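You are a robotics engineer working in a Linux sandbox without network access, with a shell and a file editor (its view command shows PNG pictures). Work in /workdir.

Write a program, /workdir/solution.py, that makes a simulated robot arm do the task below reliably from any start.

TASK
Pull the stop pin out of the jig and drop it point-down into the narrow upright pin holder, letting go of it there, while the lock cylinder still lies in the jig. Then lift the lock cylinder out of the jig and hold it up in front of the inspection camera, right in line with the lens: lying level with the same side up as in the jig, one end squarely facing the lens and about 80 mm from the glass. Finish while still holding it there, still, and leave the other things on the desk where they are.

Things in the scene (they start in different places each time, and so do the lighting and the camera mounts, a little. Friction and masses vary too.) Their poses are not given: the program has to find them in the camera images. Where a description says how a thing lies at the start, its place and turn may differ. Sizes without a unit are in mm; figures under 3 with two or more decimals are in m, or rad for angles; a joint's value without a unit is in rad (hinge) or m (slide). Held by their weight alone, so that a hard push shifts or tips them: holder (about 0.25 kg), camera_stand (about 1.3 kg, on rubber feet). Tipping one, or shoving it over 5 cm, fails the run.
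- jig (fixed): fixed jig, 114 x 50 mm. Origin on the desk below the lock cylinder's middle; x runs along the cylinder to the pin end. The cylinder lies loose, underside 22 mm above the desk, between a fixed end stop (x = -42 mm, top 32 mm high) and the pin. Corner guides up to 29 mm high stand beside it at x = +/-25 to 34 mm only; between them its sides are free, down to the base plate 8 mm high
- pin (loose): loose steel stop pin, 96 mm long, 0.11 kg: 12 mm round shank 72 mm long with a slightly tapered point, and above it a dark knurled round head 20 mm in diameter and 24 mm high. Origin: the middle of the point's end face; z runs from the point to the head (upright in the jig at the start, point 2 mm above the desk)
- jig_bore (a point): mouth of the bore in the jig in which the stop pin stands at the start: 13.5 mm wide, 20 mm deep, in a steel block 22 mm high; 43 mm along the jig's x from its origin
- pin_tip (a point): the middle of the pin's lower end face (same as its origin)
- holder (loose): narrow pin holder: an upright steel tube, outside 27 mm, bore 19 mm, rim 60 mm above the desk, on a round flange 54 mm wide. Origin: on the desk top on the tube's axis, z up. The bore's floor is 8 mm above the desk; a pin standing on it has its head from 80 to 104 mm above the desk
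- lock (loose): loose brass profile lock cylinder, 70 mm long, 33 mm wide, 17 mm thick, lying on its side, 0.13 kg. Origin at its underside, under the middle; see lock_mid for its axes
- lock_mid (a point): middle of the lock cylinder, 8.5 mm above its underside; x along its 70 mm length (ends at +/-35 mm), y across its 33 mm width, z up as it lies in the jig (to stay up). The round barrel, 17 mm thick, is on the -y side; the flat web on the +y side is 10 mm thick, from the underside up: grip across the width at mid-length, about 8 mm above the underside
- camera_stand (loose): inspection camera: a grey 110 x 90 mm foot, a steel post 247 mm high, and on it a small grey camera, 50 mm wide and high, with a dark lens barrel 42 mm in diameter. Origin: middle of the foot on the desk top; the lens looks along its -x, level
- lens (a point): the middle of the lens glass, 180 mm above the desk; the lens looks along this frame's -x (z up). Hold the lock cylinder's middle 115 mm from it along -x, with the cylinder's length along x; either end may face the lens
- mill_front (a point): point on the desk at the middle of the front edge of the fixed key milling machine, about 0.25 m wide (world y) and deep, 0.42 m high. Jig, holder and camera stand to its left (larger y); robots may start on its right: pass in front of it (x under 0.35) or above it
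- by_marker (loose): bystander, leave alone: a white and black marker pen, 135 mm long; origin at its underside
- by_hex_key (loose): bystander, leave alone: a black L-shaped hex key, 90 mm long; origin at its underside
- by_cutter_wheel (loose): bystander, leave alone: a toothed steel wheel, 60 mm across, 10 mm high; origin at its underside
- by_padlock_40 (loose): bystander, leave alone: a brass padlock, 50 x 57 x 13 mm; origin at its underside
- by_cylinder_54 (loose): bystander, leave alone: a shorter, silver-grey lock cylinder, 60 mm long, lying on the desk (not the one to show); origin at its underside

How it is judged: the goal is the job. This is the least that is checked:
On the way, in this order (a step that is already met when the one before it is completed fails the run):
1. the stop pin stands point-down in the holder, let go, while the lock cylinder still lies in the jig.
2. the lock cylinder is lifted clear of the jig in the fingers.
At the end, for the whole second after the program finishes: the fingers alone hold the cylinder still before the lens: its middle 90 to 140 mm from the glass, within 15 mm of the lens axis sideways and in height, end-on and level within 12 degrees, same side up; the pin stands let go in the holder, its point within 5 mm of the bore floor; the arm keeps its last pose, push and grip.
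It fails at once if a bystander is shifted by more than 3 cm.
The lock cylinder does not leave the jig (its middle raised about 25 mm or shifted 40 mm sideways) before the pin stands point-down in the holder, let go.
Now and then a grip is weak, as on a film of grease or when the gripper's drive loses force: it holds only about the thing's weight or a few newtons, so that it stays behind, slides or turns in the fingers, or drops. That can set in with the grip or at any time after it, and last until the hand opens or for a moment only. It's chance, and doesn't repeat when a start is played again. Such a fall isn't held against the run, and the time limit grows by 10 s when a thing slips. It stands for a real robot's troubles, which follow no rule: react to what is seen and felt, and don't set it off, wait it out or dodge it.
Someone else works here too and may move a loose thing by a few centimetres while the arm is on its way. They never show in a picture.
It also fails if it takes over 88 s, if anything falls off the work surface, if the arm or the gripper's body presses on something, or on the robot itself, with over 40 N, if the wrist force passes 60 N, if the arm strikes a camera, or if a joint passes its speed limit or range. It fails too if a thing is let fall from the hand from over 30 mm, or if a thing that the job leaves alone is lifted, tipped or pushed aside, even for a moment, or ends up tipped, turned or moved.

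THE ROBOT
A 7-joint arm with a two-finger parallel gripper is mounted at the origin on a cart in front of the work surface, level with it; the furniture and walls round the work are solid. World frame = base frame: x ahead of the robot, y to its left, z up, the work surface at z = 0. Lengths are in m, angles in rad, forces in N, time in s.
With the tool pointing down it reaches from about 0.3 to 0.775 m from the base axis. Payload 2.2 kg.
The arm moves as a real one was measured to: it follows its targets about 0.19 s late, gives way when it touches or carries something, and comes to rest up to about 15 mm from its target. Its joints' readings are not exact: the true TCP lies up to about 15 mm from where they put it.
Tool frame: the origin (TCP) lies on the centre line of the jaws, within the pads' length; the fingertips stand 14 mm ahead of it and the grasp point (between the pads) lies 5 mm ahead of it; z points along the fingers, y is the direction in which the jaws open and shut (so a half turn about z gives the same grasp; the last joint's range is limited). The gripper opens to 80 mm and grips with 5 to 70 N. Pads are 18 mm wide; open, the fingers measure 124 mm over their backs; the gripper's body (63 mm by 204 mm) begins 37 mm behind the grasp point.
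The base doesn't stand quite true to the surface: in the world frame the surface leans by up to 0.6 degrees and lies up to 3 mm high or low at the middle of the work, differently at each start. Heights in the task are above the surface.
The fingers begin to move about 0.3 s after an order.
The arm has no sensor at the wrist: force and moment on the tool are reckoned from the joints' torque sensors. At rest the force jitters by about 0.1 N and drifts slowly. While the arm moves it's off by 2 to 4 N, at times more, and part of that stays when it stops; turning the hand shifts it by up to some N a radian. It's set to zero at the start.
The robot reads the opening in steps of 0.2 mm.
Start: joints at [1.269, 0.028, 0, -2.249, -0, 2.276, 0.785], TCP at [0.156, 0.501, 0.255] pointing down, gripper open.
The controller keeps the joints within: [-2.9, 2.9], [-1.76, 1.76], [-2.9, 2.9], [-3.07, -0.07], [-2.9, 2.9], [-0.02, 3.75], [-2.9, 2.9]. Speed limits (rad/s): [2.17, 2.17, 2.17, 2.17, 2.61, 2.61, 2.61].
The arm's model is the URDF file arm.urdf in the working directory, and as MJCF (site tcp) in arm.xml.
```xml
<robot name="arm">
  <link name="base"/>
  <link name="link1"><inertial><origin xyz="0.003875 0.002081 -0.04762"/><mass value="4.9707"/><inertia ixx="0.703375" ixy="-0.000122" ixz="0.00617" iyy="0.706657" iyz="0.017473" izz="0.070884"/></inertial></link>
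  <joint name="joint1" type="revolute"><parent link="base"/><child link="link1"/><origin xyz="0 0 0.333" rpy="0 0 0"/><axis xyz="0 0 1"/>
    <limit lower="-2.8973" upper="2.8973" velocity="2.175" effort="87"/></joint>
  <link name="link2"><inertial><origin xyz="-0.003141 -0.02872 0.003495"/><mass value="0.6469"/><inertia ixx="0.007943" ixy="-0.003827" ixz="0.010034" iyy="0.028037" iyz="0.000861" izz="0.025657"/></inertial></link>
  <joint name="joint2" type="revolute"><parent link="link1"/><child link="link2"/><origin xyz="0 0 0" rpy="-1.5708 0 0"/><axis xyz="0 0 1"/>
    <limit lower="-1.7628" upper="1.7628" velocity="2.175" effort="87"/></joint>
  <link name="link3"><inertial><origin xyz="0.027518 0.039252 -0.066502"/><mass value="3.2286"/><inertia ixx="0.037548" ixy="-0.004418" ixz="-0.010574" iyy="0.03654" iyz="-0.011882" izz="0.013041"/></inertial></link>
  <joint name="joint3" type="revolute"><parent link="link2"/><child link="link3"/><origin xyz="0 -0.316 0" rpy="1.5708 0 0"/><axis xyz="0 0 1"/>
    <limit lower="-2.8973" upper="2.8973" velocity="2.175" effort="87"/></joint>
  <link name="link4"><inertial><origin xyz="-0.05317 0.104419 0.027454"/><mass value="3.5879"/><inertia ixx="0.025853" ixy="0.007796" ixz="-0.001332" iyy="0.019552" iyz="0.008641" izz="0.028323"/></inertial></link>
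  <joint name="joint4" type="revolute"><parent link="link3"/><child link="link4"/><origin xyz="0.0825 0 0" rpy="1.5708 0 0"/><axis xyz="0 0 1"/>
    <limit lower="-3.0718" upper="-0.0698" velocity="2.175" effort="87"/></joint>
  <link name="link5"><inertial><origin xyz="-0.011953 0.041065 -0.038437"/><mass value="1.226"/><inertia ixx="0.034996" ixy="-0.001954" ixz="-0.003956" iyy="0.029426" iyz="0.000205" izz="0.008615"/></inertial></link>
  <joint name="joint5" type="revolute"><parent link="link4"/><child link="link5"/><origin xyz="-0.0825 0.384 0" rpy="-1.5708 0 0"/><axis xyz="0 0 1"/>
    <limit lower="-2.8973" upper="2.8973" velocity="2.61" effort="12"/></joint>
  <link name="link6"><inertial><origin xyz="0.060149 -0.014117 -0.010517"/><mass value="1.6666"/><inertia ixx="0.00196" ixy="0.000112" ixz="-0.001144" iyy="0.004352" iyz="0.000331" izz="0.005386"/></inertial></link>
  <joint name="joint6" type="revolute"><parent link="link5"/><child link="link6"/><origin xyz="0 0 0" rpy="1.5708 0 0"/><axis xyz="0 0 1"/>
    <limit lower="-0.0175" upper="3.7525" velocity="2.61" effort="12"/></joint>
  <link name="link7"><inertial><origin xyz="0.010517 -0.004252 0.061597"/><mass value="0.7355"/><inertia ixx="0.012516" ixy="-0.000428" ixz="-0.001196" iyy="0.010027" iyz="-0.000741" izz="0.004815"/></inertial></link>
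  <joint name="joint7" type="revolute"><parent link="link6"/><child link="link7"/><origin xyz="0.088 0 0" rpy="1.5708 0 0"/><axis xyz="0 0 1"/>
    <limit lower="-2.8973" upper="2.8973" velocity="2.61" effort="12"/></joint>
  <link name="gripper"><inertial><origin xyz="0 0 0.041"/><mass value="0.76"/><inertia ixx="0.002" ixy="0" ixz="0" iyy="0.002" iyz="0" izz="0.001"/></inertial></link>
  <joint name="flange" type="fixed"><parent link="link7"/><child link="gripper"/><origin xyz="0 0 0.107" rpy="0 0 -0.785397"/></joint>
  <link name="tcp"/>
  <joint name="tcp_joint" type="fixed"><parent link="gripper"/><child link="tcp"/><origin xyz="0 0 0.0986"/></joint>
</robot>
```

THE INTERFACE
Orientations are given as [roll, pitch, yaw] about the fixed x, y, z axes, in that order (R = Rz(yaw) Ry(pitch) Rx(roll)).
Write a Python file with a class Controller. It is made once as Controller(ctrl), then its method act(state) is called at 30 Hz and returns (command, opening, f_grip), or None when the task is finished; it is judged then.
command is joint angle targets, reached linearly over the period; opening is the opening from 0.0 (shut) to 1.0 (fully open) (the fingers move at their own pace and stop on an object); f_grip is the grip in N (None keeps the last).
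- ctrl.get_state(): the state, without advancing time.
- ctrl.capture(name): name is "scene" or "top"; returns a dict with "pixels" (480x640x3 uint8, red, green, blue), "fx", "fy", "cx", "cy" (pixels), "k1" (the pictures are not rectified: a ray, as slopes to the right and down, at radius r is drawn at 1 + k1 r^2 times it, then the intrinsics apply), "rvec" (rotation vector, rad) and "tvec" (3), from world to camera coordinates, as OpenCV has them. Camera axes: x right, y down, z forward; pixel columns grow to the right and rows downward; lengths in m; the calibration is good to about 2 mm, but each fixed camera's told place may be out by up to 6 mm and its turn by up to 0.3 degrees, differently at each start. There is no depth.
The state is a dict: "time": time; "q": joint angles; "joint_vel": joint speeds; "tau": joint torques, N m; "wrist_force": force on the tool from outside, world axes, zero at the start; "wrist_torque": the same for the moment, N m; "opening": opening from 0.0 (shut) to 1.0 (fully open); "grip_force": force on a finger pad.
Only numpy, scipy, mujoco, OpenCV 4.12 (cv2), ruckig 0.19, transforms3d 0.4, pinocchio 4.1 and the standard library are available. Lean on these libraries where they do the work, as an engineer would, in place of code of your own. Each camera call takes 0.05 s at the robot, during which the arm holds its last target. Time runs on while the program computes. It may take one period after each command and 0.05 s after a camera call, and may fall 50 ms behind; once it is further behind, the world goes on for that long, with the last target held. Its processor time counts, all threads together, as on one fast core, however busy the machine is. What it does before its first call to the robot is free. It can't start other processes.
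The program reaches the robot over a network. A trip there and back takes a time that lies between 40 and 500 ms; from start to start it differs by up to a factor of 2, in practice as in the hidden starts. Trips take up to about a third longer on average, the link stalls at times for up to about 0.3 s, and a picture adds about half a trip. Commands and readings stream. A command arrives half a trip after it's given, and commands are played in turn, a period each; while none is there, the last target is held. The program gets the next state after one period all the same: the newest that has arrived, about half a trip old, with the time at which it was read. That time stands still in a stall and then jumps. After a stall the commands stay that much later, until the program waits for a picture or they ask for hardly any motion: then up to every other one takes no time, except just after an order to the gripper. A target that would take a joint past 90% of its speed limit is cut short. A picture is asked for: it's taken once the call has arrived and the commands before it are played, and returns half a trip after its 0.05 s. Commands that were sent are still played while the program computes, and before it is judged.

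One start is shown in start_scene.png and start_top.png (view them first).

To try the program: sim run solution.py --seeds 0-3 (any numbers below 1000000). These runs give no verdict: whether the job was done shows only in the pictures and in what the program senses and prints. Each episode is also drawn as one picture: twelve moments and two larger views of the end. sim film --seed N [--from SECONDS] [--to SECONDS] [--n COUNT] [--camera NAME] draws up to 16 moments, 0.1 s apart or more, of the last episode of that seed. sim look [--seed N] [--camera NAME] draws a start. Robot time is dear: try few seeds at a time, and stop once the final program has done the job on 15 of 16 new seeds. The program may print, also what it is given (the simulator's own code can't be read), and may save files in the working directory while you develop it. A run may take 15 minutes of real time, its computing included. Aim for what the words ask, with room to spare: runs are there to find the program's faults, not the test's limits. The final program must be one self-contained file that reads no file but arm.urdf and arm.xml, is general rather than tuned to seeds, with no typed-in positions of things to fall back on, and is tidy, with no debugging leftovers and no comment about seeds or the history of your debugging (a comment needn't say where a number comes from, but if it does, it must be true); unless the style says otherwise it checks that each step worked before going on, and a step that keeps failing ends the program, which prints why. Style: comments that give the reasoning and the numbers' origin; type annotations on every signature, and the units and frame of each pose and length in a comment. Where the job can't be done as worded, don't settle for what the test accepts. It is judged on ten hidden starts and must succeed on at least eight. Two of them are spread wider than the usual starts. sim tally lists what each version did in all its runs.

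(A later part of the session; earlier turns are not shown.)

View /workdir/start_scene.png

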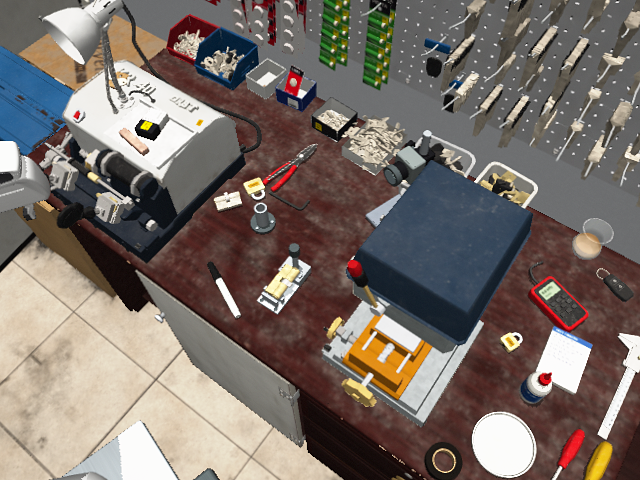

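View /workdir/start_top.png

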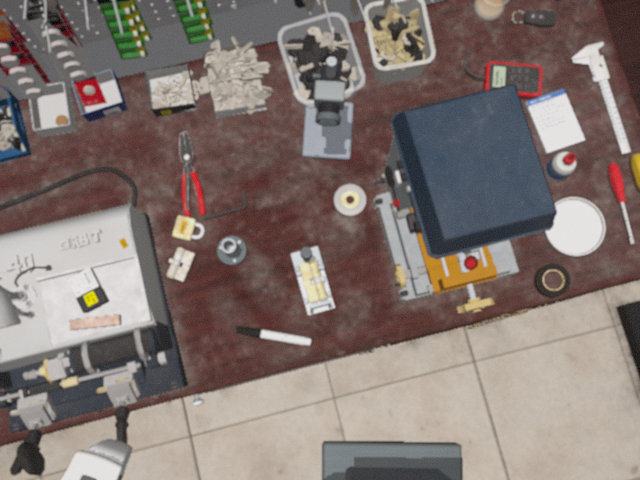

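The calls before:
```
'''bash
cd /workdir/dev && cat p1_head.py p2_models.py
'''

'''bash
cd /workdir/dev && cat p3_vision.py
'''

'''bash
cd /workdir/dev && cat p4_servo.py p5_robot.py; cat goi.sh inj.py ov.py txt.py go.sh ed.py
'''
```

```text
"""Move the stop pin from the jig to its holder, then show the lock cylinder to the lens.

Neither the cameras' poses nor the joint readings are good enough for a 12 mm pin in a
19 mm bore. So the program matches simple solid models of the things and of its own hand
to the edges in the pictures, and one Kalman filter estimates the things' poses together
with the errors of the cameras, the joint readings and the base.

Conventions: lengths are in m, angles in rad, forces in N and times in s; only the
arguments of box() and rod() are in mm. A pose is a 4x4 matrix. Frames:
  desk   the world frame, trued up so that the desk top is z = 0. Poses and points are in
         this frame unless a comment names another.
  hand   the tool frame's axes, with its origin at the grasp point.
  thing  each thing's own frame as the task gives it (for the lock: lock_mid).
"""
from __future__ import annotations

import copy
import heapq
import itertools
from collections import deque
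from functools import cached_property, partial
from typing import Any, Callable, Generator, Iterable, Sequence

import cv2
import mujoco
import numpy as np
from numpy.linalg import inv, norm
from scipy.interpolate import make_interp_spline
from scipy.spatial.transform import Rotation

Array = np.ndarray
Steps = Generator[None, None, Any]  # a piece of behaviour; yields once per control period

MM = 1e-3
PERIOD = 1 / 30
JAW_SPAN = 80 * MM
UP = np.array([0.0, 0.0, 1.0])
DOWNWARD = np.diag([1.0, -1.0, -1.0, 1.0])  # turns a frame with z up into a hand pointing down


class Failure(Exception):
    """A step could not be made to work; the message says why."""


# ---------------------------------------------------------------------------- geometry

def frame(position: Sequence[float] = (0, 0, 0), turn: Sequence[float] = (0, 0, 0)) -> Array:
    """The pose with this position (m) and rotation vector (rad)."""
    pose = np.eye(4)
    pose[:3, :3] = cv2.Rodrigues(np.array(turn, float))[0]
    pose[:3, 3] = position
    return pose


def apply(pose: Array, points: Array) -> Array:
    """Points (m) given in the pose's own frame, expressed in its parent frame."""
    return points @ pose[:3, :3].T + pose[:3, 3]


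def raised(pose: Array, height: float) -> Array:
    """The pose moved straight up by height (m)."""
    return frame(height * UP) @ pose


def at_height(pose: Array, height: float) -> Array:
    """The pose moved straight up or down to height (m) above the desk."""
    return raised(pose, height - pose[2, 3])


def backed(hand: Array, distance: float) -> Array:
    """The hand moved up by distance (m) in the plane of its pads, so that they pass what is between them."""
    way = UP - hand[2, 1] * hand[:3, 1]
    return frame(distance * way / norm(way)) @ hand


def heading(direction: Array) -> float:
    """A direction's angle (rad) about the desk's z axis."""
    return float(np.arctan2(direction[1], direction[0]))


def difference(goal: Array, start: Array) -> Array:
    """Shift (m) and rotation vector (rad) from one pose to another, in their parent frame."""
    turn = Rotation.from_matrix(goal[:3, :3] @ start[:3, :3].T).as_rotvec()
    return np.r_[goal[:3, 3] - start[:3, 3], turn]


def between(start: Array, goal: Array, share: float) -> Array:
    """The pose that lies this share of the straight way from start to goal."""
    step = share * difference(goal, start)
    pose = frame(turn=step[3:]) @ start
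    pose[:3, 3] = start[:3, 3] + step[:3]
    return pose


class Solid:
    """A box, or a cylinder about its own z. Only a drawn one's edges are sought in pictures."""

    SPACING = 3 * MM  # between edge samples: about 1.5 pixels

    def __init__(self, pose: Array, half: Array, is_round: bool, drawn: bool) -> None:
        self.pose = pose  # of its centre, in the frame of the model it belongs to
        self.half = half  # half sizes, m, along its own axes
        self.is_round = is_round
        self.drawn = drawn

    @cached_property
    def to_local(self) -> Array:
        return inv(self.pose)

    def edges(self, eye: Array) -> tuple[Array, Array]:
        """Points on all its edges and on its silhouette from the eye, and their tangents."""
        points, tangents = [], []
        if self.is_round:
            radius, _, length = self.half
            angle = np.linspace(0, 2 * np.pi, max(12, int(2 * np.pi * radius / self.SPACING)), False)
            spokes = np.c_[np.cos(angle), np.sin(angle), 0 * angle]
            for end in (-length, length):
                points.append(radius * spokes + end * UP)
                tangents.append(np.cross(UP, spokes))
            side = np.cross(UP, apply(self.to_local, eye)) + 1e-9
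            lines = [(sign * radius * side / norm(side), 2) for sign in (-1, 1)]
        else:
            lines = [(np.roll((0, a, b), axis) * self.half, axis)
                     for axis in range(3) for a in (-1, 1) for b in (-1, 1)]
        for middle, axis in lines:
            count = int(2 * self.half[axis] / self.SPACING)
            along = (np.arange(count) - (count - 1) / 2) * self.SPACING
            tangents.append(np.tile(np.eye(3)[axis], (count, 1)))
            points.append(middle + along[:, None] * tangents[-1])
        return apply(self.pose, np.vstack(points)), np.vstack(tangents) @ self.pose[:3, :3].T

    def hides(self, points: Array, eye: Array) -> Array:
        """For each point, whether the line from it to the eye runs through the solid."""
        start = apply(self.to_local, points)
        ray = apply(self.to_local, eye) - start + 1e-12
        half = self.half - 0.1 * MM  # shrunk, so that it doesn't hide its own near edges
        enter, leave = np.sort([(-half - start) / ray, (half - start) / ray], axis=0)
        if self.is_round:
            speed = (ray[:, :2] ** 2).sum(1)
            nearest = -(start * ray)[:, :2].sum(1) / speed
            chord = nearest ** 2 - ((start[:, :2] ** 2).sum(1) - half[0] ** 2) / speed
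            chord = np.sqrt(np.maximum(chord, 0))
            enter[:, 0], leave[:, 0] = nearest - chord, nearest + chord
        return leave.min(1) > np.maximum(enter.max(1), 0)

    def distance(self, points: Array) -> Array:
        """Each point's distance (m) from the surface, negative inside."""
        local = apply(self.to_local, points)
        if self.is_round:
            beyond = np.c_[np.hypot(local[:, 0], local[:, 1]), abs(local[:, 2])] - self.half[1:]
        else:
            beyond = abs(local) - self.half
        return norm(np.maximum(beyond, 0), axis=1) + np.minimum(beyond.max(1), 0)


Model = list[Solid]


def box(x: Sequence[float], y: Sequence[float], z: Sequence[float], drawn: bool = True) -> Solid:
    """A box between these limits (mm, in its model's frame)."""
    limits = np.sort([x, y, z]) * MM
    return Solid(frame(limits.mean(1)), np.diff(limits)[:, 0] / 2, False, drawn)


def rod(start: Sequence[float], end: Sequence[float], diameter: float, drawn: bool = True) -> Solid:
    """A cylinder between two points (all in mm, in its model's frame)."""
    axis = np.subtract(end, start) * MM
    pose = frame(np.add(start, end) * MM / 2, Rotation.align_vectors(axis, UP)[0].as_rotvec())
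    return Solid(pose, np.array([diameter * MM, diameter * MM, norm(axis)]) / 2, True, drawn)


def placed(model: Model, pose: Array) -> Model:
    """The model's solids, moved from its own frame to this pose."""
    return [Solid(pose @ s.pose, s.half, s.is_round, s.drawn) for s in model]


def wireframe(model: Model) -> Array:
    """A thin set of points (m) on all of a model's edges."""
    return np.vstack([solid.edges(UP)[0][::3] for solid in model])


def gaps(points: Array, solids: Iterable[Solid]) -> Array:
    """Each point's distance (m) from the desk top or the nearest of the solids."""
    return np.min([points[:, 2]] + [solid.distance(points) for solid in solids], 0)


def outline(model: Model, eye: Array, blockers: Model, silhouette: bool) -> tuple[Array, Array]:
    """The edge points (m) and tangents of a placed model that the eye sees: all, or its silhouette."""
    points, tangents = map(np.vstack, zip(*(s.edges(eye) for s in model if s.drawn)))
    for solid in itertools.chain(model, blockers):
        seen = ~solid.hides(points, eye)
        points, tangents = points[seen], tangents[seen]
    if silhouette and len(points):  # on it, a ray passing just to one side misses the model
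        aside = np.cross(tangents, points - eye)
        aside *= 0.7 * MM / (norm(aside, axis=1, keepdims=True) + 1e-9)
        inner = np.all([np.any([s.hides(2 * (points + sign * aside) - eye, eye) for s in model], 0)
                        for sign in (-1, 1)], 0)
        points, tangents = points[~inner], tangents[~inner]
    return points, tangents


# ------------------------------------------------------------------------------ models
# In mm, each in its thing's frame. Sizes are the task's; those it doesn't give were
# measured in the two cameras' pictures.

WEB_SLOPE = np.radians(7)  # the lock rests on its barrel and the edge of its web
MODELS: dict[str, Model] = {
    "jig": [box((-54, 60), (-25, 25), (0, 8)),  # base plate
            box((19, 60), (-25, 25), (0, 22)),  # bore block
            box((-42, -36), (-19, 19), (8, 32)),  # end stop
            box((-36, -20), (-17, 17), (8, 22), drawn=False),  # rest
            *(box((25 * a, 34 * a), (17 * b, 21 * b), (8, 29), drawn=False)  # corner guides
              for a in (-1, 1) for b in (-1, 1))],
    "pin": [rod((0, 0, 0), (0, 0, 7), 7.5),  # tapered point
            rod((0, 0, 6), (0, 0, 72), 12),  # shank
            rod((0, 0, 72), (0, 0, 96), 20)],  # head
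    "lock": [rod((-35, -8, 0), (35, -8, 0), 17),  # barrel
             *placed([box((-35, 35), (0, 24.5), (-5, 5))], frame((0, -8 * MM, 0), (-WEB_SLOPE, 0, 0)))],
    "holder": [rod((0, 0, 0), (0, 0, 7), 54),  # flange
               rod((0, 0, 5), (0, 0, 60), 27),  # tube
               rod((0, 0, 59), (0, 0, 60), 19)],  # mouth of the bore
    "stand": [box((-55, 55), (-45, 45), (4, 10)),  # foot
              rod((35, 0, 9), (35, 0, 247), 16),  # post
              box((-14, 18), (-25, 25), (155, 205)),  # camera
              rod((-43, 0, 180), (-33, 0, 180), 42),  # lens ring
              rod((-34, 0, 180), (-14, 0, 180), 37),  # lens barrel
              box((18, 48), (-16, 16), (165, 197), drawn=False),  # clamp
              rod((34, 16, 182), (34, 40, 182), 18, drawn=False)],  # clamp screw
    # The mill's frame: on the desk below the middle of its lid, x towards its back.
    "mill": [box((-93, 93), (-79, 79), (360, 362)),  # flat of the lid
             box((-106, 106), (-92, 90), (304, 306)),  # its skirt
             # Head and cross slide: their left faces are where the hand touched them.
             box((-112, 112), (-92, 84), (200, 300), drawn=False),
             box((-93, 93), (-79, 79), (300, 360), drawn=False),
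             box((-175, 0), (-92, 68), (0, 200), drawn=False),
             box((0, 112), (-92, 108), (0, 200), drawn=False),  # column with its levers
             box((-140, 70), (-100, 118), (0, 25), drawn=False),  # base plate
             rod((-110, 66, 250), (-137, 66, 420), 24, drawn=False)],  # feed lever
}
PIN_IN_JIG = frame((43 * MM, 0, 2 * MM))  # in the jig's frame
LOCK_IN_JIG = frame((0, 0, 30.5 * MM))  # in the jig's frame
LOADED_JIG = MODELS["jig"] + placed(MODELS["pin"], PIN_IN_JIG) + placed(MODELS["lock"], LOCK_IN_JIG)
HELD_PIN = [*MODELS["pin"][:2], rod((0, 0, 72), (0, 0, 96), 20, drawn=False)]  # dark between dark pads
BORE_FLOOR, RIM = 8 * MM, 60 * MM  # of the holder, above the desk
# The key cutter that bounds the work area on the left, and its lamp, in the mill's frame.
KEY_CUTTER = [box((-85, 170), (512, 850), (0, 235)), box((-180, -85), (512, 850), (0, 180)),
              box((-200, 60), (660, 850), (350, 600))]
LENS = frame((-43 * MM, 0, 180 * MM))  # in the stand's frame

# The dark cap on the wrist, in link6's frame: both cameras see it when the hand points down.
# Its slanted, slightly oval rim was fitted to pictures of the arm in many poses.
CAP = placed([rod((0, 0, 0), (0, 0.3, 0), 66.9)],
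             frame(np.array([88.2, 72.0, 2.3]) * MM, (0.038, 0, -0.212)) @ np.diag([1.035, 1, 1, 1]))
# Wrist and forearm, in link5's frame.
FOREARM = [rod((0, -32, 0), (0, 125, 0), 88), rod((0, 85, 0), (0, 70, -170), 70),
           rod((0, 0, -170), (0, 0, -400), 115)]
# The rest is in the hand frame.
HAND_BODY = [box((-20, 20), (-102, 100), (-95, -37), drawn=False),
             rod((0, 0, -85), (0, 0, -115), 63, drawn=False),
             box((-32, 32), (0, 90), (-156, -118), drawn=False),  # link 7's handle
             rod((0, 0, -115), (0, 0, -275), 88, drawn=False)]


def body_spheres() -> Array:
    """The gripper's body and link 7 as spheres: rows of centre and radius, m, hand frame."""
    # The body is 42 mm thick at its lower edge and ends, and 63 mm only at the flange.
    shell = [(side * (13 + 10 * (1 - abs(y) / 100) * (-z - 45) / 48), y, z, 8)
             for side in (-1, 0, 1) for y in range(-96, 95, 10) for z in range(-93, -44, 12)]
    neck = [(0, 0, z, 46) for z in range(-250, -129, 20)]
    handle = [(x, y, -138, 18) for x in (-12, 12) for y in (50, 70)]
    return np.array(shell + neck + handle) * MM


def hand_model(width: float) -> Model:
    """Body and fingers in the hand frame, with the jaws this wide (m)."""
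    model = list(HAND_BODY)
    for side in (-1, 1):
        face = width / 2 / MM
        model += [box((-8.7, 8.7), (side * face, side * (face + 7.5)), (-9, 9)),  # black pad
                  box((-8.7, 8.7), (side * (face + 7.5), side * (face + 13)), (-9, 9)),  # its back
                  box((-10, 10), (side * (face + 3), side * (face + 22)), (-37, -8), drawn=False),
                  rod((side * 17, -85, -40), (side * 17, 85, -40), 9)]  # body's lower edge
    return model
```

```text
# -------------------------------------------------------------------------- kinematics

class Kinematics:
    """The arm's nominal model. All its poses are in the world (base) frame."""

    GRASP = frame((0, 0, 5 * MM))  # the hand frame in the tool frame

    def __init__(self) -> None:
        self.model = mujoco.MjModel.from_xml_path("arm.xml")
        self.data = mujoco.MjData(self.model)
        self.limits = self.model.jnt_range.T + [[0.08], [-0.08]]  # rad; room for the servo's lead

    def hand(self, q: Array) -> Array:
        self.data.qpos[:] = q
        mujoco.mj_kinematics(self.model, self.data)
        return self._pose(self.data.site("tcp")) @ self.GRASP

    def link(self, q: Array, name: str) -> Array:
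        self.hand(q)
        return self._pose(self.data.body(name))

    def jacobian(self, q: Array, point: Array) -> Array:
        """The 6x7 Jacobian of a point (m) that moves with the hand."""
        self.hand(q)
        mujoco.mj_comPos(self.model, self.data)
        jacobian = np.zeros((6, 7))
        mujoco.mj_jac(self.model, self.data, jacobian[:3], jacobian[3:], np.array(point),
                      self.model.body("gripper").id)
        return jacobian

    def inertial_torque(self, q: Array, acceleration: Array) -> Array:
        """The joint torques (N m) that give this acceleration (rad/s^2), gravity apart."""
        self.data.qpos[:] = q
        mujoco.mj_fwdPosition(self.model, self.data)
        torque = np.zeros(7)
        mujoco.mj_mulM(self.model, self.data, torque, acceleration)
        return torque

    def solve(self, goal: Array, q: Array, rounds: int) -> Array:
        """Joint angles near q for this hand pose, by damped Newton steps.

        Joint 3 is used sparingly. It is nearly in line with joint 1, so it would add
        its own friction to every sideways move and little else.
        """
        weight = np.array([1, 1, 0.3, 1, 1, 1, 1])
        for _ in range(rounds):
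            pose = self.hand(q)
            error = difference(goal, pose)
            if norm(error) < 1e-6:
                break
            jacobian = self.jacobian(q, pose[:3, 3]) * weight
            step = jacobian.T @ np.linalg.solve(jacobian @ jacobian.T + 1e-4 * np.eye(6), error)
            free = q + weight * step / max(1, abs(step).max() / 0.4)
            q = np.clip(free, *self.limits)
            weight[q != free] *= 0.3  # the others take over from a joint at its limit
        return q

    @staticmethod
    def _pose(item: Any) -> Array:
        pose = np.eye(4)
        pose[:3, :3], pose[:3, 3] = item.xmat.reshape(3, 3), item.xpos
        return pose


# ------------------------------------------------------------------------------ vision

class View:
    """One picture, its edge maps, and the robot's readings when it was taken."""

    FAINT = {"top": 4.0, "scene": 2.0}  # grey levels a pixel: what noise and the desk's grain give

    def __init__(self, camera: str, shot: dict[str, Any], state: dict[str, Any]) -> None:
        self.camera = camera
        self.faint = self.FAINT[camera]
        self.is_mask = False  # a mask shows silhouettes only
        self.q = np.array(state["q"])
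        self.width = state["opening"] * JAW_SPAN  # between the jaws, m
        self.focal = np.array([shot["fx"], shot["fy"]])
        self.centre = np.array([shot["cx"], shot["cy"]])
        self.k1 = shot["k1"]
        self.told_pose = inv(frame(shot["tvec"], shot["rvec"]))  # of the camera, world frame
        self.image = shot["pixels"].astype(np.float32)
        self._find_edges()

    def brass_only(self) -> View:
        """This view with brass white (255) and all else black."""
        # Brass has 0.08 to 0.19 of this share in sun and shade; the red desk has under 0.04.
        yellow = (self.image[..., :2].min(2) - self.image[..., 2]) / (self.image.sum(2) + 30)
        view = copy.copy(self)
        view.image = np.dstack([255 * np.clip((yellow - 0.05) / 0.035, 0, 1)] * 3)
        view.faint, view.is_mask = 30.0, True
        view._find_edges()
        return view

    def news_since(self, earlier: View) -> View:
        """This view without the edges that an earlier one from the same camera had too."""
        view = copy.copy(self)
        old = np.clip((self.directions * earlier.directions).sum(2, keepdims=True), 0, 1)
        view.directions = self.directions * (1 - old)
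        return view

    def _find_edges(self) -> None:
        smooth = cv2.GaussianBlur(self.image, (0, 0), 0.6)
        self.slopes = [cv2.Scharr(smooth, -1, *order, scale=1 / 32) for order in ((1, 0), (0, 1))]
        # Edge direction as (cos 2a, sin 2a), fading to zero where the slope is faint. It
        # ignores the sign and size of the contrast, which change with light and shadow.
        across, down = self.slopes
        mean = np.full((1, 3), 1 / 3)
        xx, yy, xy = (cv2.transform(p, mean) for p in (across * across, down * down, across * down))
        self.directions = np.dstack([xx - yy, 2 * xy]) / (xx + yy + self.faint ** 2)[..., None]

    def project(self, points: Array) -> Array:
        """Pixel coordinates of points (m) in the camera's frame."""
        slopes = points[..., :2] / points[..., 2:]
        return slopes * (1 + self.k1 * (slopes ** 2).sum(-1, keepdims=True)) * self.focal + self.centre

    @staticmethod
    def sample(layer: Array, pixels: Array, mode: int = cv2.INTER_LINEAR) -> Array:
        """A layer's values at a two-dimensional array of pixel coordinates."""
        return cv2.remap(layer, pixels.astype(np.float32), None, mode)

    def agreement(self, pixels: Array, normals: Array) -> Array:
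        """For each trial placing (a row of pixels): 1 if all the edges are there, 0 for clutter."""
        wanted = np.c_[normals[:, 0] ** 2 - normals[:, 1] ** 2, 2 * normals[:, 0] * normals[:, 1]]
        found = self.sample(self.directions, pixels).reshape(len(pixels), -1)
        return found @ wanted.ravel().astype(np.float32) / len(normals)

    def snap(self, pixels: Array, normals: Array) -> tuple[Array, Array]:
        """Each pixel moved along its normal to the crest of a nearby edge, and whether it has one."""
        offsets = np.arange(-1.75, 1.8, 0.125)
        probes = pixels[:, None] + offsets[:, None] * normals[:, None]
        across, down = (self.sample(layer, probes, cv2.INTER_CUBIC) for layer in self.slopes)
        slope = across * normals[:, :1, None] + down * normals[:, 1:, None]
        slope = np.sqrt((slope ** 2).mean(2))
        crests = slope[:, 1:-1] * ((slope[:, 1:-1] >= slope[:, :-2]) & (slope[:, 1:-1] > slope[:, 2:]))
        best = (crests * np.exp(-offsets[1:-1] ** 2 / 4)).argmax(1)
        rows = np.arange(len(pixels))
        return probes[rows, best + 1], crests[rows, best] > self.faint


class World:
    """Kalman filter over the joint readings' offsets and a small correction to each pose.

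    A correction is a shift (m) and a rotation vector (rad) in the nominal pose's own frame.
    The cameras' poses are in the world frame, the things' in the desk frame, and that
    of a thing being carried in the hand frame.
    """

    MIDDLE = np.array([0.55, 0.22, 0.0])  # of the work area; the base's lean is taken about it
    MODEL_ERROR = 0.25  # pixels by which a whole outline may be off, however many points it has

    def __init__(self, kinematics: Kinematics, views: Sequence[View]) -> None:
        self.kinematics = kinematics
        names = ["base", "scene", "top", *MODELS]
        self.slots = {name: np.arange(7 + 6 * i, 13 + 6 * i) for i, name in enumerate(names)}
        self.x = np.zeros(7 + 6 * len(names))
        self.covariance = np.zeros((len(self.x), len(self.x)))
        self.nominal: dict[str, Array] = {}
        self.pivot: dict[str, Array] = {}
        self.carried: str | None = None
        # Standard deviations: about half the bounds that the task states.
        self.covariance[:7, :7] = 0.006 ** 2 * np.eye(7)
        self.put("base", np.eye(4), (0, 0, 2 * MM, 0.005, 0.005, 0), frame(self.MIDDLE))
        for view in views:
            self.put(view.camera, view.told_pose, [3.5 * MM] * 3 + [0.003] * 3)

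    def put(self, name: str, pose: Array, spread: Sequence[float], pivot: Array = np.eye(4)) -> None:
        """Start a pose's estimate afresh, with these standard deviations (m, rad) along and
        about the axes of pivot, which is a pose in the thing's own frame."""
        slot = self.slots[name]
        self.nominal[name], self.pivot[name] = pose @ pivot, inv(pivot)
        self.x[slot] = self.covariance[slot] = self.covariance[:, slot] = 0
        self.covariance[slot, slot] = np.square(spread)

    def forget(self, name: str) -> None:
        """Drop a thing whose whereabouts are no longer known."""
        self.put(name, np.eye(4), np.zeros(6))
        del self.nominal[name]

    def pose(self, name: str, x: Array | None = None) -> Array:
        correction = (self.x if x is None else x)[self.slots[name]]
        return self.nominal[name] @ frame(correction[:3], correction[3:]) @ self.pivot[name]

    def camera(self, name: str, x: Array | None = None) -> Array:
        """A camera's pose in the desk frame."""
        return self.pose("base", x) @ self.pose(name, x)

    def hand(self, q: Array, x: Array | None = None) -> Array:
        """The hand's true pose when the joints read q."""
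        return self.pose("base", x) @ self.kinematics.hand(q + (self.x if x is None else x)[:7])

    def link(self, q: Array, name: str, x: Array | None = None) -> Array:
        """A link's true pose when the joints read q."""
        return self.pose("base", x) @ self.kinematics.link(q + (self.x if x is None else x)[:7], name)

    def readings(self, hand: Array, q: Array, rounds: int = 3) -> Array:
        """The joint readings near q at which the hand truly has this pose."""
        goal = inv(self.pose("base")) @ hand
        return self.kinematics.solve(goal, q + self.x[:7], rounds) - self.x[:7]

    def arm_solids(self, q: Array, width: float) -> Model:
        """Forearm, wrist and hand (jaws width m apart), roughly: enough to tell what they hide."""
        return placed(FOREARM, self.link(q, "link5")) + placed(hand_model(width), self.hand(q))

    def solids(self, *but: str) -> Model:
        """The solids of all known things on the desk but the named ones."""
        names = [n for n in MODELS if n in self.nominal and n not in (*but, self.carried)]
        return [s for name in names for s in placed(MODELS[name], self.pose(name))]

    def edges(self, view: View, model: Model, blockers: Model) -> tuple[Array, Array, Array]:
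        """A placed model's visible edge points (m), their pixels and their normals in the picture."""
        camera = self.camera(view.camera)
        points, tangents = outline(model, camera[:3, 3], blockers, view.is_mask)
        pixels = view.project(apply(inv(camera), points))
        along = view.project(apply(inv(camera), points + MM * tangents)) - pixels
        length = norm(along, axis=1)
        inside = ((pixels > 3) & (pixels < np.subtract(view.image.shape[1::-1], 4))).all(1)
        keep = inside & (length > 0.15)  # pixels a mm; edges seen end-on say nothing
        return points[keep], pixels[keep], along[keep, ::-1] * (1, -1) / length[keep, None]

    def brightness(self, view: View, points: Array) -> Array:
        """The grey level that the view shows at each of the points (m)."""
        pixels = view.project(apply(inv(self.camera(view.camera)), points))
        return view.sample(view.image, pixels[None])[0].mean(1)

    def observe(self, view: View, model: Model, place: Callable[[Array], Array],
                blockers: Model, least: float, fewest: int = 15) -> float:
        """Seek a model wherever the filter's doubt allows, and learn from where it is.

        place gives the model's pose for a filter state. Returns the agreement of the best
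        match; below least, or with under fewest edge points in sight, it learns nothing and returns 0.
        """
        points, pixels, normals = self.edges(view, placed(model, place(self.x)), blockers)
        if len(points) < fewest:
            return 0.0
        thin = slice(None, None, len(points) // 200 + 1)
        own, pixels, normals = apply(inv(place(self.x)), points[thin]), pixels[thin], normals[thin]

        def draw(x: Array) -> Array:
            return view.project(apply(inv(self.camera(view.camera, x)) @ place(x), own))

        jacobian = np.zeros((len(own), 2, len(self.x)))
        for i in np.flatnonzero(self.covariance.diagonal()):
            jacobian[..., i] = (draw(self.x + 1e-5 * (np.arange(len(self.x)) == i)) - pixels) / 1e-5
        score, matched = self._search(view, pixels, normals, jacobian)
        if score < least:
            return 0.0
        gain = np.zeros_like(self.covariance)
        step = np.zeros_like(self.x)
        for _ in range(3):
            found, valid = view.snap(matched, normals)
            stray = ((found - matched) * normals).sum(1)  # far edges are likely others'
            weight = valid / (1 + (stray / 0.7) ** 2) / (self.MODEL_ERROR ** 2 * len(own) / 2)
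            rows = np.einsum("ij,ijk->ik", normals, jacobian)
            information = rows.T @ (weight[:, None] * rows)
            gain = np.linalg.solve(np.eye(len(step)) + self.covariance @ information, self.covariance)
            step = gain @ rows.T @ (weight * ((found - pixels) * normals).sum(1))
            matched = pixels + jacobian @ step
        self.x, self.covariance = self.x + step, (gain + gain.T) / 2
        return score

    def _search(self, view: View, pixels: Array, normals: Array, jacobian: Array) -> tuple[float, Array]:
        """Best match on a grid over the three most doubtful motions of an outline in the picture."""
        values, vectors = np.linalg.eigh(self.covariance)
        doubt = jacobian.reshape(pixels.size, -1) @ (vectors * np.sqrt(np.maximum(values, 0)))
        modes = (doubt @ np.linalg.eigh(doubt.T @ doubt)[1][:, -3:]).T  # pixels per deviation
        spread = norm(modes, axis=1) / np.sqrt(len(pixels)) + 1e-6  # r.m.s. over the outline
        reach = 3.5 * spread + np.minimum(1.5, 8 * spread)
        pitch = max(0.7, (np.prod(2 * reach + 1) / 8000) ** (1 / 3))  # bounds the computing time
        axes = [pitch * np.arange(-int(r / pitch), int(r / pitch) + 1) for r in reach]
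        grid = np.stack(np.meshgrid(*axes), -1).reshape(-1, 3)
        trials = (grid / spread).astype(np.float32) @ modes.astype(np.float32)
        trials = trials.reshape(len(grid), -1, 2) + pixels.astype(np.float32)
        scores = view.agreement(trials, normals)
        best = (scores - 0.08 * ((grid / reach) ** 2).sum(1)).argmax()  # near ties go to the likelier
        return float(scores[best]), trials[best]

    def blockers(self, view: View, name: str) -> Model:
        """All that may hide the named thing in this view."""
        return self.arm_solids(view.q, view.width) + self.solids(name)

    def see(self, view: View, name: str, least: float = 0.35, fewest: int = 15) -> float:
        """Observe a thing, on the desk or in the hand."""
        def place(x: Array) -> Array:
            return self.hand(view.q, x) @ self.pose(name, x) if name == self.carried else self.pose(name, x)

        model = HELD_PIN if name == self.carried == "pin" else MODELS[name]
        return self.observe(view, model, place, self.blockers(view, name), least, fewest)

    def see_hand(self, views: Sequence[View]) -> int:
        """Observe wrist cap and fingers in views of one posture; returns the number of sightings."""
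        # Constant offsets leave up to 2 mm unexplained between postures, so they may wander.
        self.covariance[:7, :7] += 0.0012 ** 2 * np.eye(7)
        q, width = views[0].q, views[0].width
        scores = [self.observe(view, CAP, partial(self.link, view.q, "link6"), [], 0.6) for view in views]
        blockers = placed(FOREARM, self.link(q, "link5")) + self.solids()
        if self.carried:
            blockers += placed(MODELS[self.carried], self.hand(q) @ self.pose(self.carried))
        scores += [self.observe(view, hand_model(width), partial(self.hand, view.q), blockers, 0.45, 45)
                   for view in views if view.camera == "scene"]
        return int(np.count_nonzero(scores))

    def refit_grip(self, view: View) -> bool:
        """Find how the carried thing has slid and turned between the pads, from a view of its side.

        Returns False if it isn't seen.
        """
        name, gripped, hand = self.carried, self.pose(self.carried), self.hand(view.q)
        to_camera, blockers = inv(self.camera(view.camera)), self.blockers(view, name)
        slides = np.mgrid[-15:16, 0:1, -8:16].reshape(3, -1).T * MM  # hand frame
        turns = np.linspace(-1.2, 1.2, 61)  # steps of 1.4 mm at the lock's ends
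        support = np.zeros((len(turns), len(slides)))  # edge points that agree
        for row, turn in zip(support, turns):
            model = placed(MODELS[name], hand @ frame(turn=(0, turn, 0)) @ gripped)
            points, _, normals = self.edges(view, model, blockers)
            if len(points):
                trials = apply(to_camera, points + (slides @ hand[:3, :3].T)[:, None])
                row += view.agreement(view.project(trials), normals) * len(points)
        i, j = np.unravel_index(support.argmax(), support.shape)
        self.put(name, frame(slides[j], (0, turns[i], 0)) @ gripped, (MM, 0.5 * MM, MM, 0, 0.04, 0))
        if self.see(view, name, 0.5, fewest=25):
            return True
        self.put(name, gripped, np.zeros(6))
        return False

    def match(self, view: View, model: Model, blockers: Model, reach: int = 3) -> float:
        """A placed model's best agreement when shifted by up to reach steps of 0.7 pixels."""
        _, pixels, normals = self.edges(view, model, blockers)
        nudges = 0.7 * np.mgrid[-reach:reach + 1, -reach:reach + 1].reshape(2, -1).T[:, None]
        return float(view.agreement(pixels + nudges, normals).max()) if len(pixels) >= 25 else 0.0

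    def find(self, view: View, model: Model, rest: Array, level: float, area: Array,
             yaws: Array) -> list[tuple[float, Array]]:
        """Likely poses of a model in an area ((x0, y0), (x1, y1)), with their agreement, best first.

        rest is the model's pose at the desk frame's origin with no yaw. Its edges near the
        height level (m) look the same everywhere once the picture is projected on that
        plane, so template matching proposes places; the whole model then scores them.
        """
        cell, border = 2 * MM, 64  # the map's cell, and the template's half size in cells
        corner = area[0] - border * cell
        size = ((area[1] - area[0]) / cell).astype(int) + 2 * border + 1
        plane = corner + cell * np.indices(size).reshape(2, -1).T
        camera = self.camera(view.camera)
        pixels = view.project(apply(inv(camera), np.c_[plane, np.full(len(plane), level)]))
        chart = cv2.GaussianBlur(view.sample(view.directions, pixels.reshape(*size, 2)), (0, 0), 0.8)
        middle = np.r_[area.mean(0), 0]
        scores = []
        for yaw in yaws:
            points, _, normals = self.edges(view, placed(model, frame(middle, yaw * UP) @ rest), [])
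            near = abs(points[:, 2] - level) < 25 * MM
            rays = points[near] - camera[:3, 3]
            on_plane = camera[:3, 3] + rays * (level - camera[2, 3]) / rays[:, 2:]
            cells = np.round((on_plane - middle)[:, :2] / cell).astype(int) + border
            doubled = (normals[near] @ (1, 1j)) ** 2
            template = np.zeros((2 * border + 1, 2 * border + 1, 2), np.float32)
            template[cells[:, 0], cells[:, 1]] = np.c_[doubled.real, doubled.imag] / near.sum()
            scores.append(cv2.matchTemplate(chart, template, cv2.TM_CCORR))
        best, best_yaw = np.max(scores, 0), yaws[np.argmax(scores, 0)]
        peaks = np.argwhere(best == cv2.dilate(best, np.ones((7, 7))))
        poses = [frame(np.r_[area[0] + cell * np.array([i, j]), 0], best_yaw[i, j] * UP) @ rest
                 for i, j in peaks[np.argsort(-best[tuple(peaks.T)])[:8]]]
        found = [(self.match(view, placed(model, pose), []), pose) for pose in poses]
        return sorted(found, key=lambda item: -item[0])
```

```text
# ------------------------------------------------------------------------------- servo

class Servo:
    """Turns wanted joint readings into targets that the soft, sticky joints will follow.

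    The constants come from fitting a simulated arm to logged moves: springs and dampers at
    the joints and at the flange, dry friction, and a steady torque error.
    """

    JOINT_SPRING = np.diag([37, 23, 53, 22, 24, 24, 7.2])  # N m/rad
    JOINT_DAMPER = np.diag([5.2, 6.0, 6.4, 4.7, 2.5, 2.3, 0.9])  # N m s/rad
    FLANGE_SPRING = np.diag([400] * 3 + [12] * 3)  # N/m, N m/rad
    FLANGE_DAMPER = np.diag([39] * 3 + [1.7] * 3)  # N s/m, N m s/rad
    FRICTION = np.array([0.78, 0.95, 0.90, 0.62, 0.61, 0.69, 0.25])  # N m
    BIAS = np.array([-0.34, 1.49, -0.26, -0.83, -0.08, -0.04, 0.04])  # N m
    LAGS = np.arange(3, 13, 0.125)  # periods that may pass from a command to its reading

    def __init__(self, kinematics: Kinematics, q: Array) -> None:
        self.kinematics = kinematics
        self.wanted = q.copy()
        self.history = deque([q.copy()] * 14, 14)  # what was wanted before, newest first
        self.friction = np.zeros(7)  # N m, fed forward along each joint's last motion
        self.trim = np.zeros(7)  # N m, integral action
        self.load = 0.0  # weight in the hand, N
        self.trimming = True
        self.read_at = -1.0

    def command(self, state: dict[str, Any]) -> Array:
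        self.history.appendleft(self.wanted.copy())
        past = np.array(self.history)
        step = past[0] - past[1]
        acceleration = np.clip((step - past[1] + past[2]) / PERIOD ** 2, -4, 4)
        flange = self.kinematics.link(self.wanted, "gripper")[:3, 3]
        jacobian = self.kinematics.jacobian(self.wanted, flange)
        spring = self.JOINT_SPRING + jacobian.T @ self.FLANGE_SPRING @ jacobian
        damper = self.JOINT_DAMPER + jacobian.T @ self.FLANGE_DAMPER @ jacobian
        slide = 1 - np.exp(-abs(step) / 0.0007)
        self.friction += slide * (0.95 * self.FRICTION * np.sign(step) - self.friction)
        if self.trimming and state["time"] > self.read_at:  # in a stall the reading is stale
            # The lag varies, so the error is taken from the nearest point of the recent path.
            errors = make_interp_spline(range(len(past)), past, 1)(self.LAGS) - state["q"]
            error = errors[(errors @ spring * errors).sum(1).argmin()]
            error = np.linalg.pinv(jacobian) @ jacobian @ error  # the elbow may be where it likes
            error /= max(1, abs(error).max() / 0.01)
            self.trim += 1.2 * PERIOD * spring @ error
            self.trim = np.clip(self.trim, -self.FRICTION, self.FRICTION)
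            # A stuck joint has to be taken across its whole dead band, however small its error.
            stuck = abs(state["joint_vel"]) < 0.008
            self.friction += 1.8 * PERIOD * self.FRICTION * stuck * np.clip(error / 0.002, -1, 1)
            self.friction = np.clip(self.friction, -self.FRICTION, self.FRICTION)
        self.read_at = state["time"]
        torque = (self.kinematics.inertial_torque(self.wanted, acceleration) + damper @ step / PERIOD
                  + self.friction + self.trim - self.BIAS + self.load * jacobian[2])
        return self.wanted + np.linalg.solve(spring, torque)


# ---------------------------------------------------------------------------- planning

class Planner:
    """Chooses hand poses and routes that keep the 204 mm wide hand clear of things."""

    MARGIN = 12 * MM  # wanted clearance: several times the errors of tracking and estimation
    BODY = body_spheres()
    # Wrist and forearm as spheres (centre and radius, m) in link5's frame.
    ARM = np.array([(0, 0, 0, 55), (0, 45, 0, 55), (0, 85, 0, 55), (0, 85, -70, 45),
                    (0, 75, -130, 42), (0, 40, -190, 55), (0, 0, -240, 62)]) * MM

    def __init__(self, world: World) -> None:
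        self.world = world

    def obstacles(self, *but: str) -> Model:
        return self.world.solids(*but) + placed(KEY_CUTTER, self.world.pose("mill"))

    def hand_spheres(self, width: float, padding: float) -> Array:
        """Centres and radii (m, hand frame) for jaws width m apart, with the fingers padded (m)."""
        fingers = [(x * MM, side * (width / 2 + y * MM), z * MM, padding) for side in (-1, 1)
                   for x in (-9, 9) for y, z in ((0, 9), (6, 9), (12, 9), (14, -8), (22, -22))]
        return np.vstack([self.BODY, fingers])

    @staticmethod
    def clearance(poses: Sequence[Array], spheres: Array, obstacles: Model) -> float:
        """Least gap (m) to the desk and the obstacles, of spheres carried to each of these poses."""
        centres = np.vstack([apply(pose, spheres[:, :3]) for pose in poses])
        return float((gaps(centres, obstacles) - np.tile(spheres[:, 3], len(poses))).min())

    def crowding(self, hand: Array, rise: float, width: float, obstacles: Model) -> float:
        """The cost of lacking room at a hand pose, coming from rise (m) above with jaws width m apart."""
        # The fingers have to work close to things, so 4 mm does as their margin.
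        spheres = self.hand_spheres(width, 4 * MM - self.MARGIN)
        way = [backed(hand, height) for height in np.linspace(0, rise, int(rise / 0.03) + 1)]
        return self._shortfall(self.clearance(way, spheres, obstacles))

    def strain(self, hand: Array, obstacles: Model) -> float:
        """The cost of the arm's posture, and of the forearm's lacking room, at a hand pose."""
        q = self.reach(hand)
        if q is None:
            return np.inf
        gap = self.clearance([self.world.link(q, "link5")], self.ARM, obstacles)
        return self._awkwardness(q) + self._shortfall(gap - 10 * MM)  # its spheres are rough

    def concealment(self, hand: Array, width: float) -> float:
        """The cost of the arm's hiding the carried thing from the scene camera at a hand pose."""
        world, q = self.world, self.reach(hand)
        if q is None:
            return np.inf
        points = wireframe(placed(MODELS[world.carried], hand @ world.pose(world.carried)))
        eye = world.camera("scene")[:3, 3]
        return 2 * np.any([s.hides(points, eye) for s in world.arm_solids(q, width)], 0).mean() ** 2

    def _shortfall(self, gap: float) -> float:
        return 2 * max(0, 1 - gap / self.MARGIN) ** 2

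    def _awkwardness(self, q: Array) -> float:
        """Near 0 with the elbow up, the wrist straight and all joints 0.3 rad from their limits."""
        room = abs(q - self.world.kinematics.limits).min()
        return 0.1 * abs(q[2]) + 0.1 * abs(q[4]) + 0.05 * abs(q[6] - 0.8) + 15 * max(0, 0.3 - room) ** 2

    def reach(self, hand: Array, near: Array | None = None) -> Array | None:
        """Easy joint readings for a hand pose, if possible like near; None if there are none."""
        bearing = heading(hand[:3, 3])
        twist = (bearing - heading(hand[:3, 1]) + 0.75 * np.pi) % (2 * np.pi) - np.pi
        least, best = np.inf, None
        # A hand that leans back needs the elbow swung aside.
        guesses = [np.array([bearing - 0.8 * swivel, 0.5, swivel, -2, 0, 2.3 + abs(swivel), twist])
                   for swivel in (0, -0.9, 0.9)]
        for guess in guesses if near is None else [*guesses, near]:
            q = self.world.readings(hand, guess, 25)
            if norm(difference(hand, self.world.hand(q))) < 0.5 * MM:
                if guess is guesses[0] and self._awkwardness(q) < 0.2:
                    return q
                cost = self._awkwardness(q) + (0 if near is None else 0.2 * norm(q - near))
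                if cost < least:
                    least, best = cost, q
        return best

    @staticmethod
    def cheapest(options: Iterable[tuple[float, Array]], *costs: Callable[[Array], float]) -> tuple[float, Array]:
        """Of (dislike, pose) options, the least sum of dislike and costs, and its pose.

        Costs are never negative, so each is worked out only for the option that is in the lead.
        """
        queue = [(dislike, 0, i, pose) for i, (dislike, pose) in enumerate(options)]
        heapq.heapify(queue)
        while queue and np.isfinite(queue[0][0]):
            total, done, i, pose = heapq.heappop(queue)
            if done == len(costs):
                return total, pose
            heapq.heappush(queue, (total + costs[done](pose), done + 1, i, pose))
        return np.inf, np.eye(4)

    def choose(self, purpose: str, options: Iterable[tuple[float, Array]], *costs: Callable[[Array], float]) -> Array:
        """The cheapest option's pose. A cost over 12 means no reach, or an overlap of some 15 mm."""
        cost, pose = self.cheapest(options, *costs)
        if cost > 12:
            raise Failure(f"the hand has no room or reach to {purpose}")
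        return pose

    def route(self, start: Array, goal: Array, width: float) -> list[Array]:
        """Joint waypoints: straight there if that is clear, else over or round what is in the way."""
        world, obstacles = self.world, self.obstacles()
        spheres = self.hand_spheres(width, 3 * MM)
        if world.carried:
            load = wireframe(placed(MODELS[world.carried], world.pose(world.carried)))
            spheres = np.vstack([spheres, np.c_[load, np.zeros(len(load))]])

        def gap(postures: Sequence[Array]) -> float:
            return min(self.clearance([world.hand(q) for q in postures], spheres, obstacles),
                       self.clearance([world.link(q, "link5") for q in postures], self.ARM, obstacles))

        enough = min(25 * MM, gap([start, goal]) - 1 * MM)
        widest, best = -np.inf, [start, goal]
        for shift in ((0, 0, 0), (0, 0, 0.04), (-0.05, 0.02, 0.04), (-0.03, 0.04, 0.1), (-0.12, 0.03, 0.1)):
            detour = [world.readings(frame(shift) @ world.hand(q), q, 10) for q in (start, goal)]
            way = [start, *detour, goal] if any(shift) else [start, goal]
            narrowest = gap([q for a, b in zip(way, way[1:])
                             for q in np.linspace(a, b, int(abs(b - a).max() / 0.05) + 4)])
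            if narrowest > widest:
                widest, best = narrowest, way
            if narrowest >= enough:
                break
        return best


# ------------------------------------------------------------------------------ motion

class Slip(Exception):
    """The thing being carried has left the fingers."""


class Robot:
    """Moves and looks. While something is carried, every period checks that it is still there."""

    GRIP = 50.0  # N
    TOUCH = 6.0  # N: above the 2 to 4 N by which the force reading is off in motion
    COLLISION = 25.0  # N

    def __init__(self, ctrl: Any, kinematics: Kinematics, state: dict[str, Any]) -> None:
        self.ctrl = ctrl
        self.state = state
        self.servo = Servo(kinematics, np.array(state["q"]))
        self.first_views = [self.look("top"), self.look("scene")]
        self.world = World(kinematics, self.first_views)
        self.planner = Planner(self.world)
        self.jaws = JAW_SPAN  # ordered width, m
        self.held_width = 0.0  # m, when the carried thing was gripped
        self.firm_force = 0.0  # N, the most that this grip reached
        self.faltered = False  # the grip has been felt weak since the carried thing was last checked

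    @property
    def width(self) -> float:
        """Measured distance between the jaws, m."""
        return self.state["opening"] * JAW_SPAN

    @property
    def grip_is_weak(self) -> bool:
        """A sound grip keeps its force to within 1 N; a sag of a fifth has let the lock turn."""
        return self.state["grip_force"] < self.firm_force - 3

    @property
    def hand(self) -> Array:
        """Where the hand is."""
        return self.world.hand(self.state["q"])

    @property
    def aim(self) -> Array:
        """Where the hand is meant to be."""
        return self.world.hand(self.servo.wanted)

    def look(self, camera: str) -> View:
        shot = self.ctrl.capture(camera)
        self.state = self.ctrl.get_state()
        return View(camera, shot, self.state)

    def wait(self, duration: float = PERIOD) -> Steps:
        for _ in range(round(duration / PERIOD)):
            yield
            if self.world.carried and self.width < self.held_width - 4 * MM:
                raise Slip
            self.faltered = bool(self.world.carried) and (self.faltered or self.grip_is_weak)

    def follow(self, path: Sequence[Array], duration: float, guarded: bool = False) -> Steps:
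        """Follow joint waypoints with least jerk. Returns False if, guarded, it lands on something."""
        path = np.array(path)
        sweep = abs(np.diff(path, axis=0)).max() * (len(path) - 1)
        count = int(max(duration, sweep / 0.8) / PERIOD)  # peaks at 1.5 rad/s, 70% of the limit
        spline = make_interp_spline(np.linspace(0, 1, len(path)), path, 1)
        unloaded = self.state["wrist_force"]
        for u in np.arange(1, count + 1) / count:
            self.servo.wanted = spline(u ** 3 * (10 - 15 * u + 6 * u ** 2))
            yield from self.wait()
            force = self.state["wrist_force"] - unloaded
            if norm(force) > self.COLLISION and not guarded:
                raise Failure("the arm ran into something")
            if guarded and (force[2] > self.TOUCH or norm(force) > self.COLLISION):
                return False
        return True

    def line(self, goal: Array, speed: float, guarded: bool = False) -> Steps:
        """Move the hand straight to a pose at this mean speed (m/s). Returns as follow() does."""
        start, path = self.aim, [self.servo.wanted]
        for share in np.linspace(0, 1, 21)[1:]:
            path.append(self.world.readings(between(start, goal, share), path[-1]))
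        return (yield from self.follow(path, self._duration(start, goal, speed), guarded))

    def travel(self, goal: Array) -> Steps:
        """Move the hand to a pose by a clear route."""
        q = self.planner.reach(goal, self.servo.wanted)
        if q is None:
            raise Failure(f"the hand can't reach {goal[:3, 3].round(3)}")
        way = self.planner.route(self.servo.wanted, q, max(self.jaws, self.width))
        for leg in zip(way, way[1:]):
            yield from self.follow(leg, self._duration(*map(self.world.hand, leg), 0.2))

    @staticmethod
    def _duration(start: Array, goal: Array, speed: float) -> float:
        """Time (s) for a move; the root terms keep it under 0.65 m/s^2 and 3 rad/s^2."""
        distance, angle = norm(difference(goal, start).reshape(2, 3), axis=1)
        return max(0.4, distance / speed, 3 * np.sqrt(distance), 1.4 * np.sqrt(angle))

    def settle(self, tolerance: float, point: Sequence[float] = (0, 0, 0)) -> Steps:
        """Wait, 2 s at most, until a point (m, hand frame) rests within tolerance (m) of its aim.

        Height matters less than place in every step, so its error counts a third.
        """
        point, calm = np.array(point), 0
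        for _ in range(round(2 / PERIOD)):
            read_at = self.state["time"]
            yield from self.wait()
            close = norm(apply(self.hand - self.aim, point) / (1, 1, 3)) < tolerance
            still = abs(self.state["joint_vel"]).max() < 0.02 and self.state["time"] > read_at
            calm = calm + 1 if close and still else 0
            if calm >= 3:
                return

    def open(self, width: float) -> Steps:
        """Open the jaws to width (m), leaving any carried thing where it is."""
        if name := self.world.carried:
            self.world.carried = None
            self.world.put(name, self.hand @ self.world.pose(name), np.zeros(6))
        self.jaws = width
        for _ in range(round(2 / PERIOD)):
            yield from self.wait()
            if self.width > width - 3 * MM:
                self.servo.load = 0.0
                return
        raise Failure("the jaws don't open")

    def close(self) -> Steps:
        """Close the jaws until they stop, letting the arm give way as they centre it."""
        self.jaws, self.servo.trimming = 0.0, False
        before = last = self.width
        steady, self.firm_force = 0, 0.0
        for _ in range(round(2.5 / PERIOD)):
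            read_at = self.state["time"]
            yield from self.wait()
            if self.state["time"] > read_at:
                steady = steady + 1 if abs(self.width - last) < 0.3 * MM else 0
                last = self.width
                self.firm_force = np.clip(self.state["grip_force"], self.firm_force, self.GRIP)
            if steady >= 4 and self.width < before - 2 * MM:
                break
        yield from self.line(self.hand, 0.05)
        self.held_width, self.servo.trimming = self.width, True


sh /workdir/dev/build.sh; (echo "$2"; cat /workdir/dev/inj.py) >> /workdir/dev/dbg.py; cd /workdir; sim run dev/dbg.py --seeds $1 > dev/out.txt 2>&1; grep -v "KEY\|printed:" dev/out.txt
awk '/^seed [0-9]+:/{s=$2; sub(":","",s)} /KEY/{print "mv data/run_"$2".pkl data/r"s".pkl"}' dev/out.txt | sh

_a2=Controller.act
def act2(s,st):
    r=_a2(s,st)
    if r is None: return r
    if not hasattr(s,'rng'): s.rng=np.random.default_rng(int(abs(REC['shots'][0][1]['tvec'][0])*1e7)); s.T=s.rng.uniform(*SPAN); s.n=0; s.left=12
    if s.robot.world.carried==WHAT: s.n+=1
    if s.n>s.T*30 and s.left>0:
        s.left-=1
        if s.left==11: print('inject',WHAT,round(st['time'],1),s.robot.hand[:3,3]*1e3)
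        return r[0],(s.robot.held_width+.004)/.08,r[2]
    return r
Controller.act=act2
Job.grip_holds=lambda s,v: False
from vt import *
def rec(s):
    R=pickle.load(open(f'../data/r{s}.pkl','rb')); R['V']=[View(*x) for x in R['shots']]; return R
def wat(R,k):
    w=World(K,R['V'][:2]); w.x,c,w.nominal,w.pivot,w.carried=R['obs'][k][5]; w.covariance=c.astype(float); w.x=w.x.copy(); w.nominal=dict(w.nominal); w.pivot=dict(w.pivot); return w
def tile(R,k,s='',h=40,z=4):
    i,nm,r,p,cam,_=R['obs'][k]; w=wat(R,min(k+1,len(R['obs'])-1)); v=R['V'][i]
    m={'cap':CAP,'ljig':LOADED_JIG,'hand':hand_model(v.width),**MODELS}[nm]
    im=show(w,v,m,p,h,z,w.arm_solids(v.q,v.width)[:(0 if nm=="cap" else 3 if nm=='hand' else 99)],.7)
    cv2.putText(im,'s%s #%d %s %.2f'%(s,i,nm,r),(4,14),0,.5,(255,255,0)); return im
if __name__=='__main__':
    L=[]
    for s in sys.argv[2:]:
        R=rec(s); L+=[tile(R,k,s) for k,o in enumerate(R['obs']) if o[1] in sys.argv[1].split(',')]
    save('a',grid(L,5))
import pickle,sys
for s in sys.argv[1:]: print('--',s); print('\n'.join(pickle.load(open(f'/workdir/data/r{s}.pkl','rb'))['txt']))
sh /workdir/dev/build.sh; cd /workdir; sim run dev/dbg.py --seeds $1 > dev/out.txt 2>&1; grep -v "KEY\|printed:" dev/out.txt
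awk '/^seed [0-9]+:/{s=$2; sub(":","",s)} /KEY/{print "mv data/run_"$2".pkl data/r"s".pkl"}' dev/out.txt | sh
def ed(f,*pairs):
    s=open(f).read()
    for a,b in zip(pairs[::2],pairs[1::2]):
        if isinstance(a,tuple):
            i=s.index(a[0]);j=s.index(a[1],i);s=s[:i]+b+s[j:]
        else:
            assert a in s,(f,a);s=s.replace(a,b)
    open(f,'w').write(s)
```

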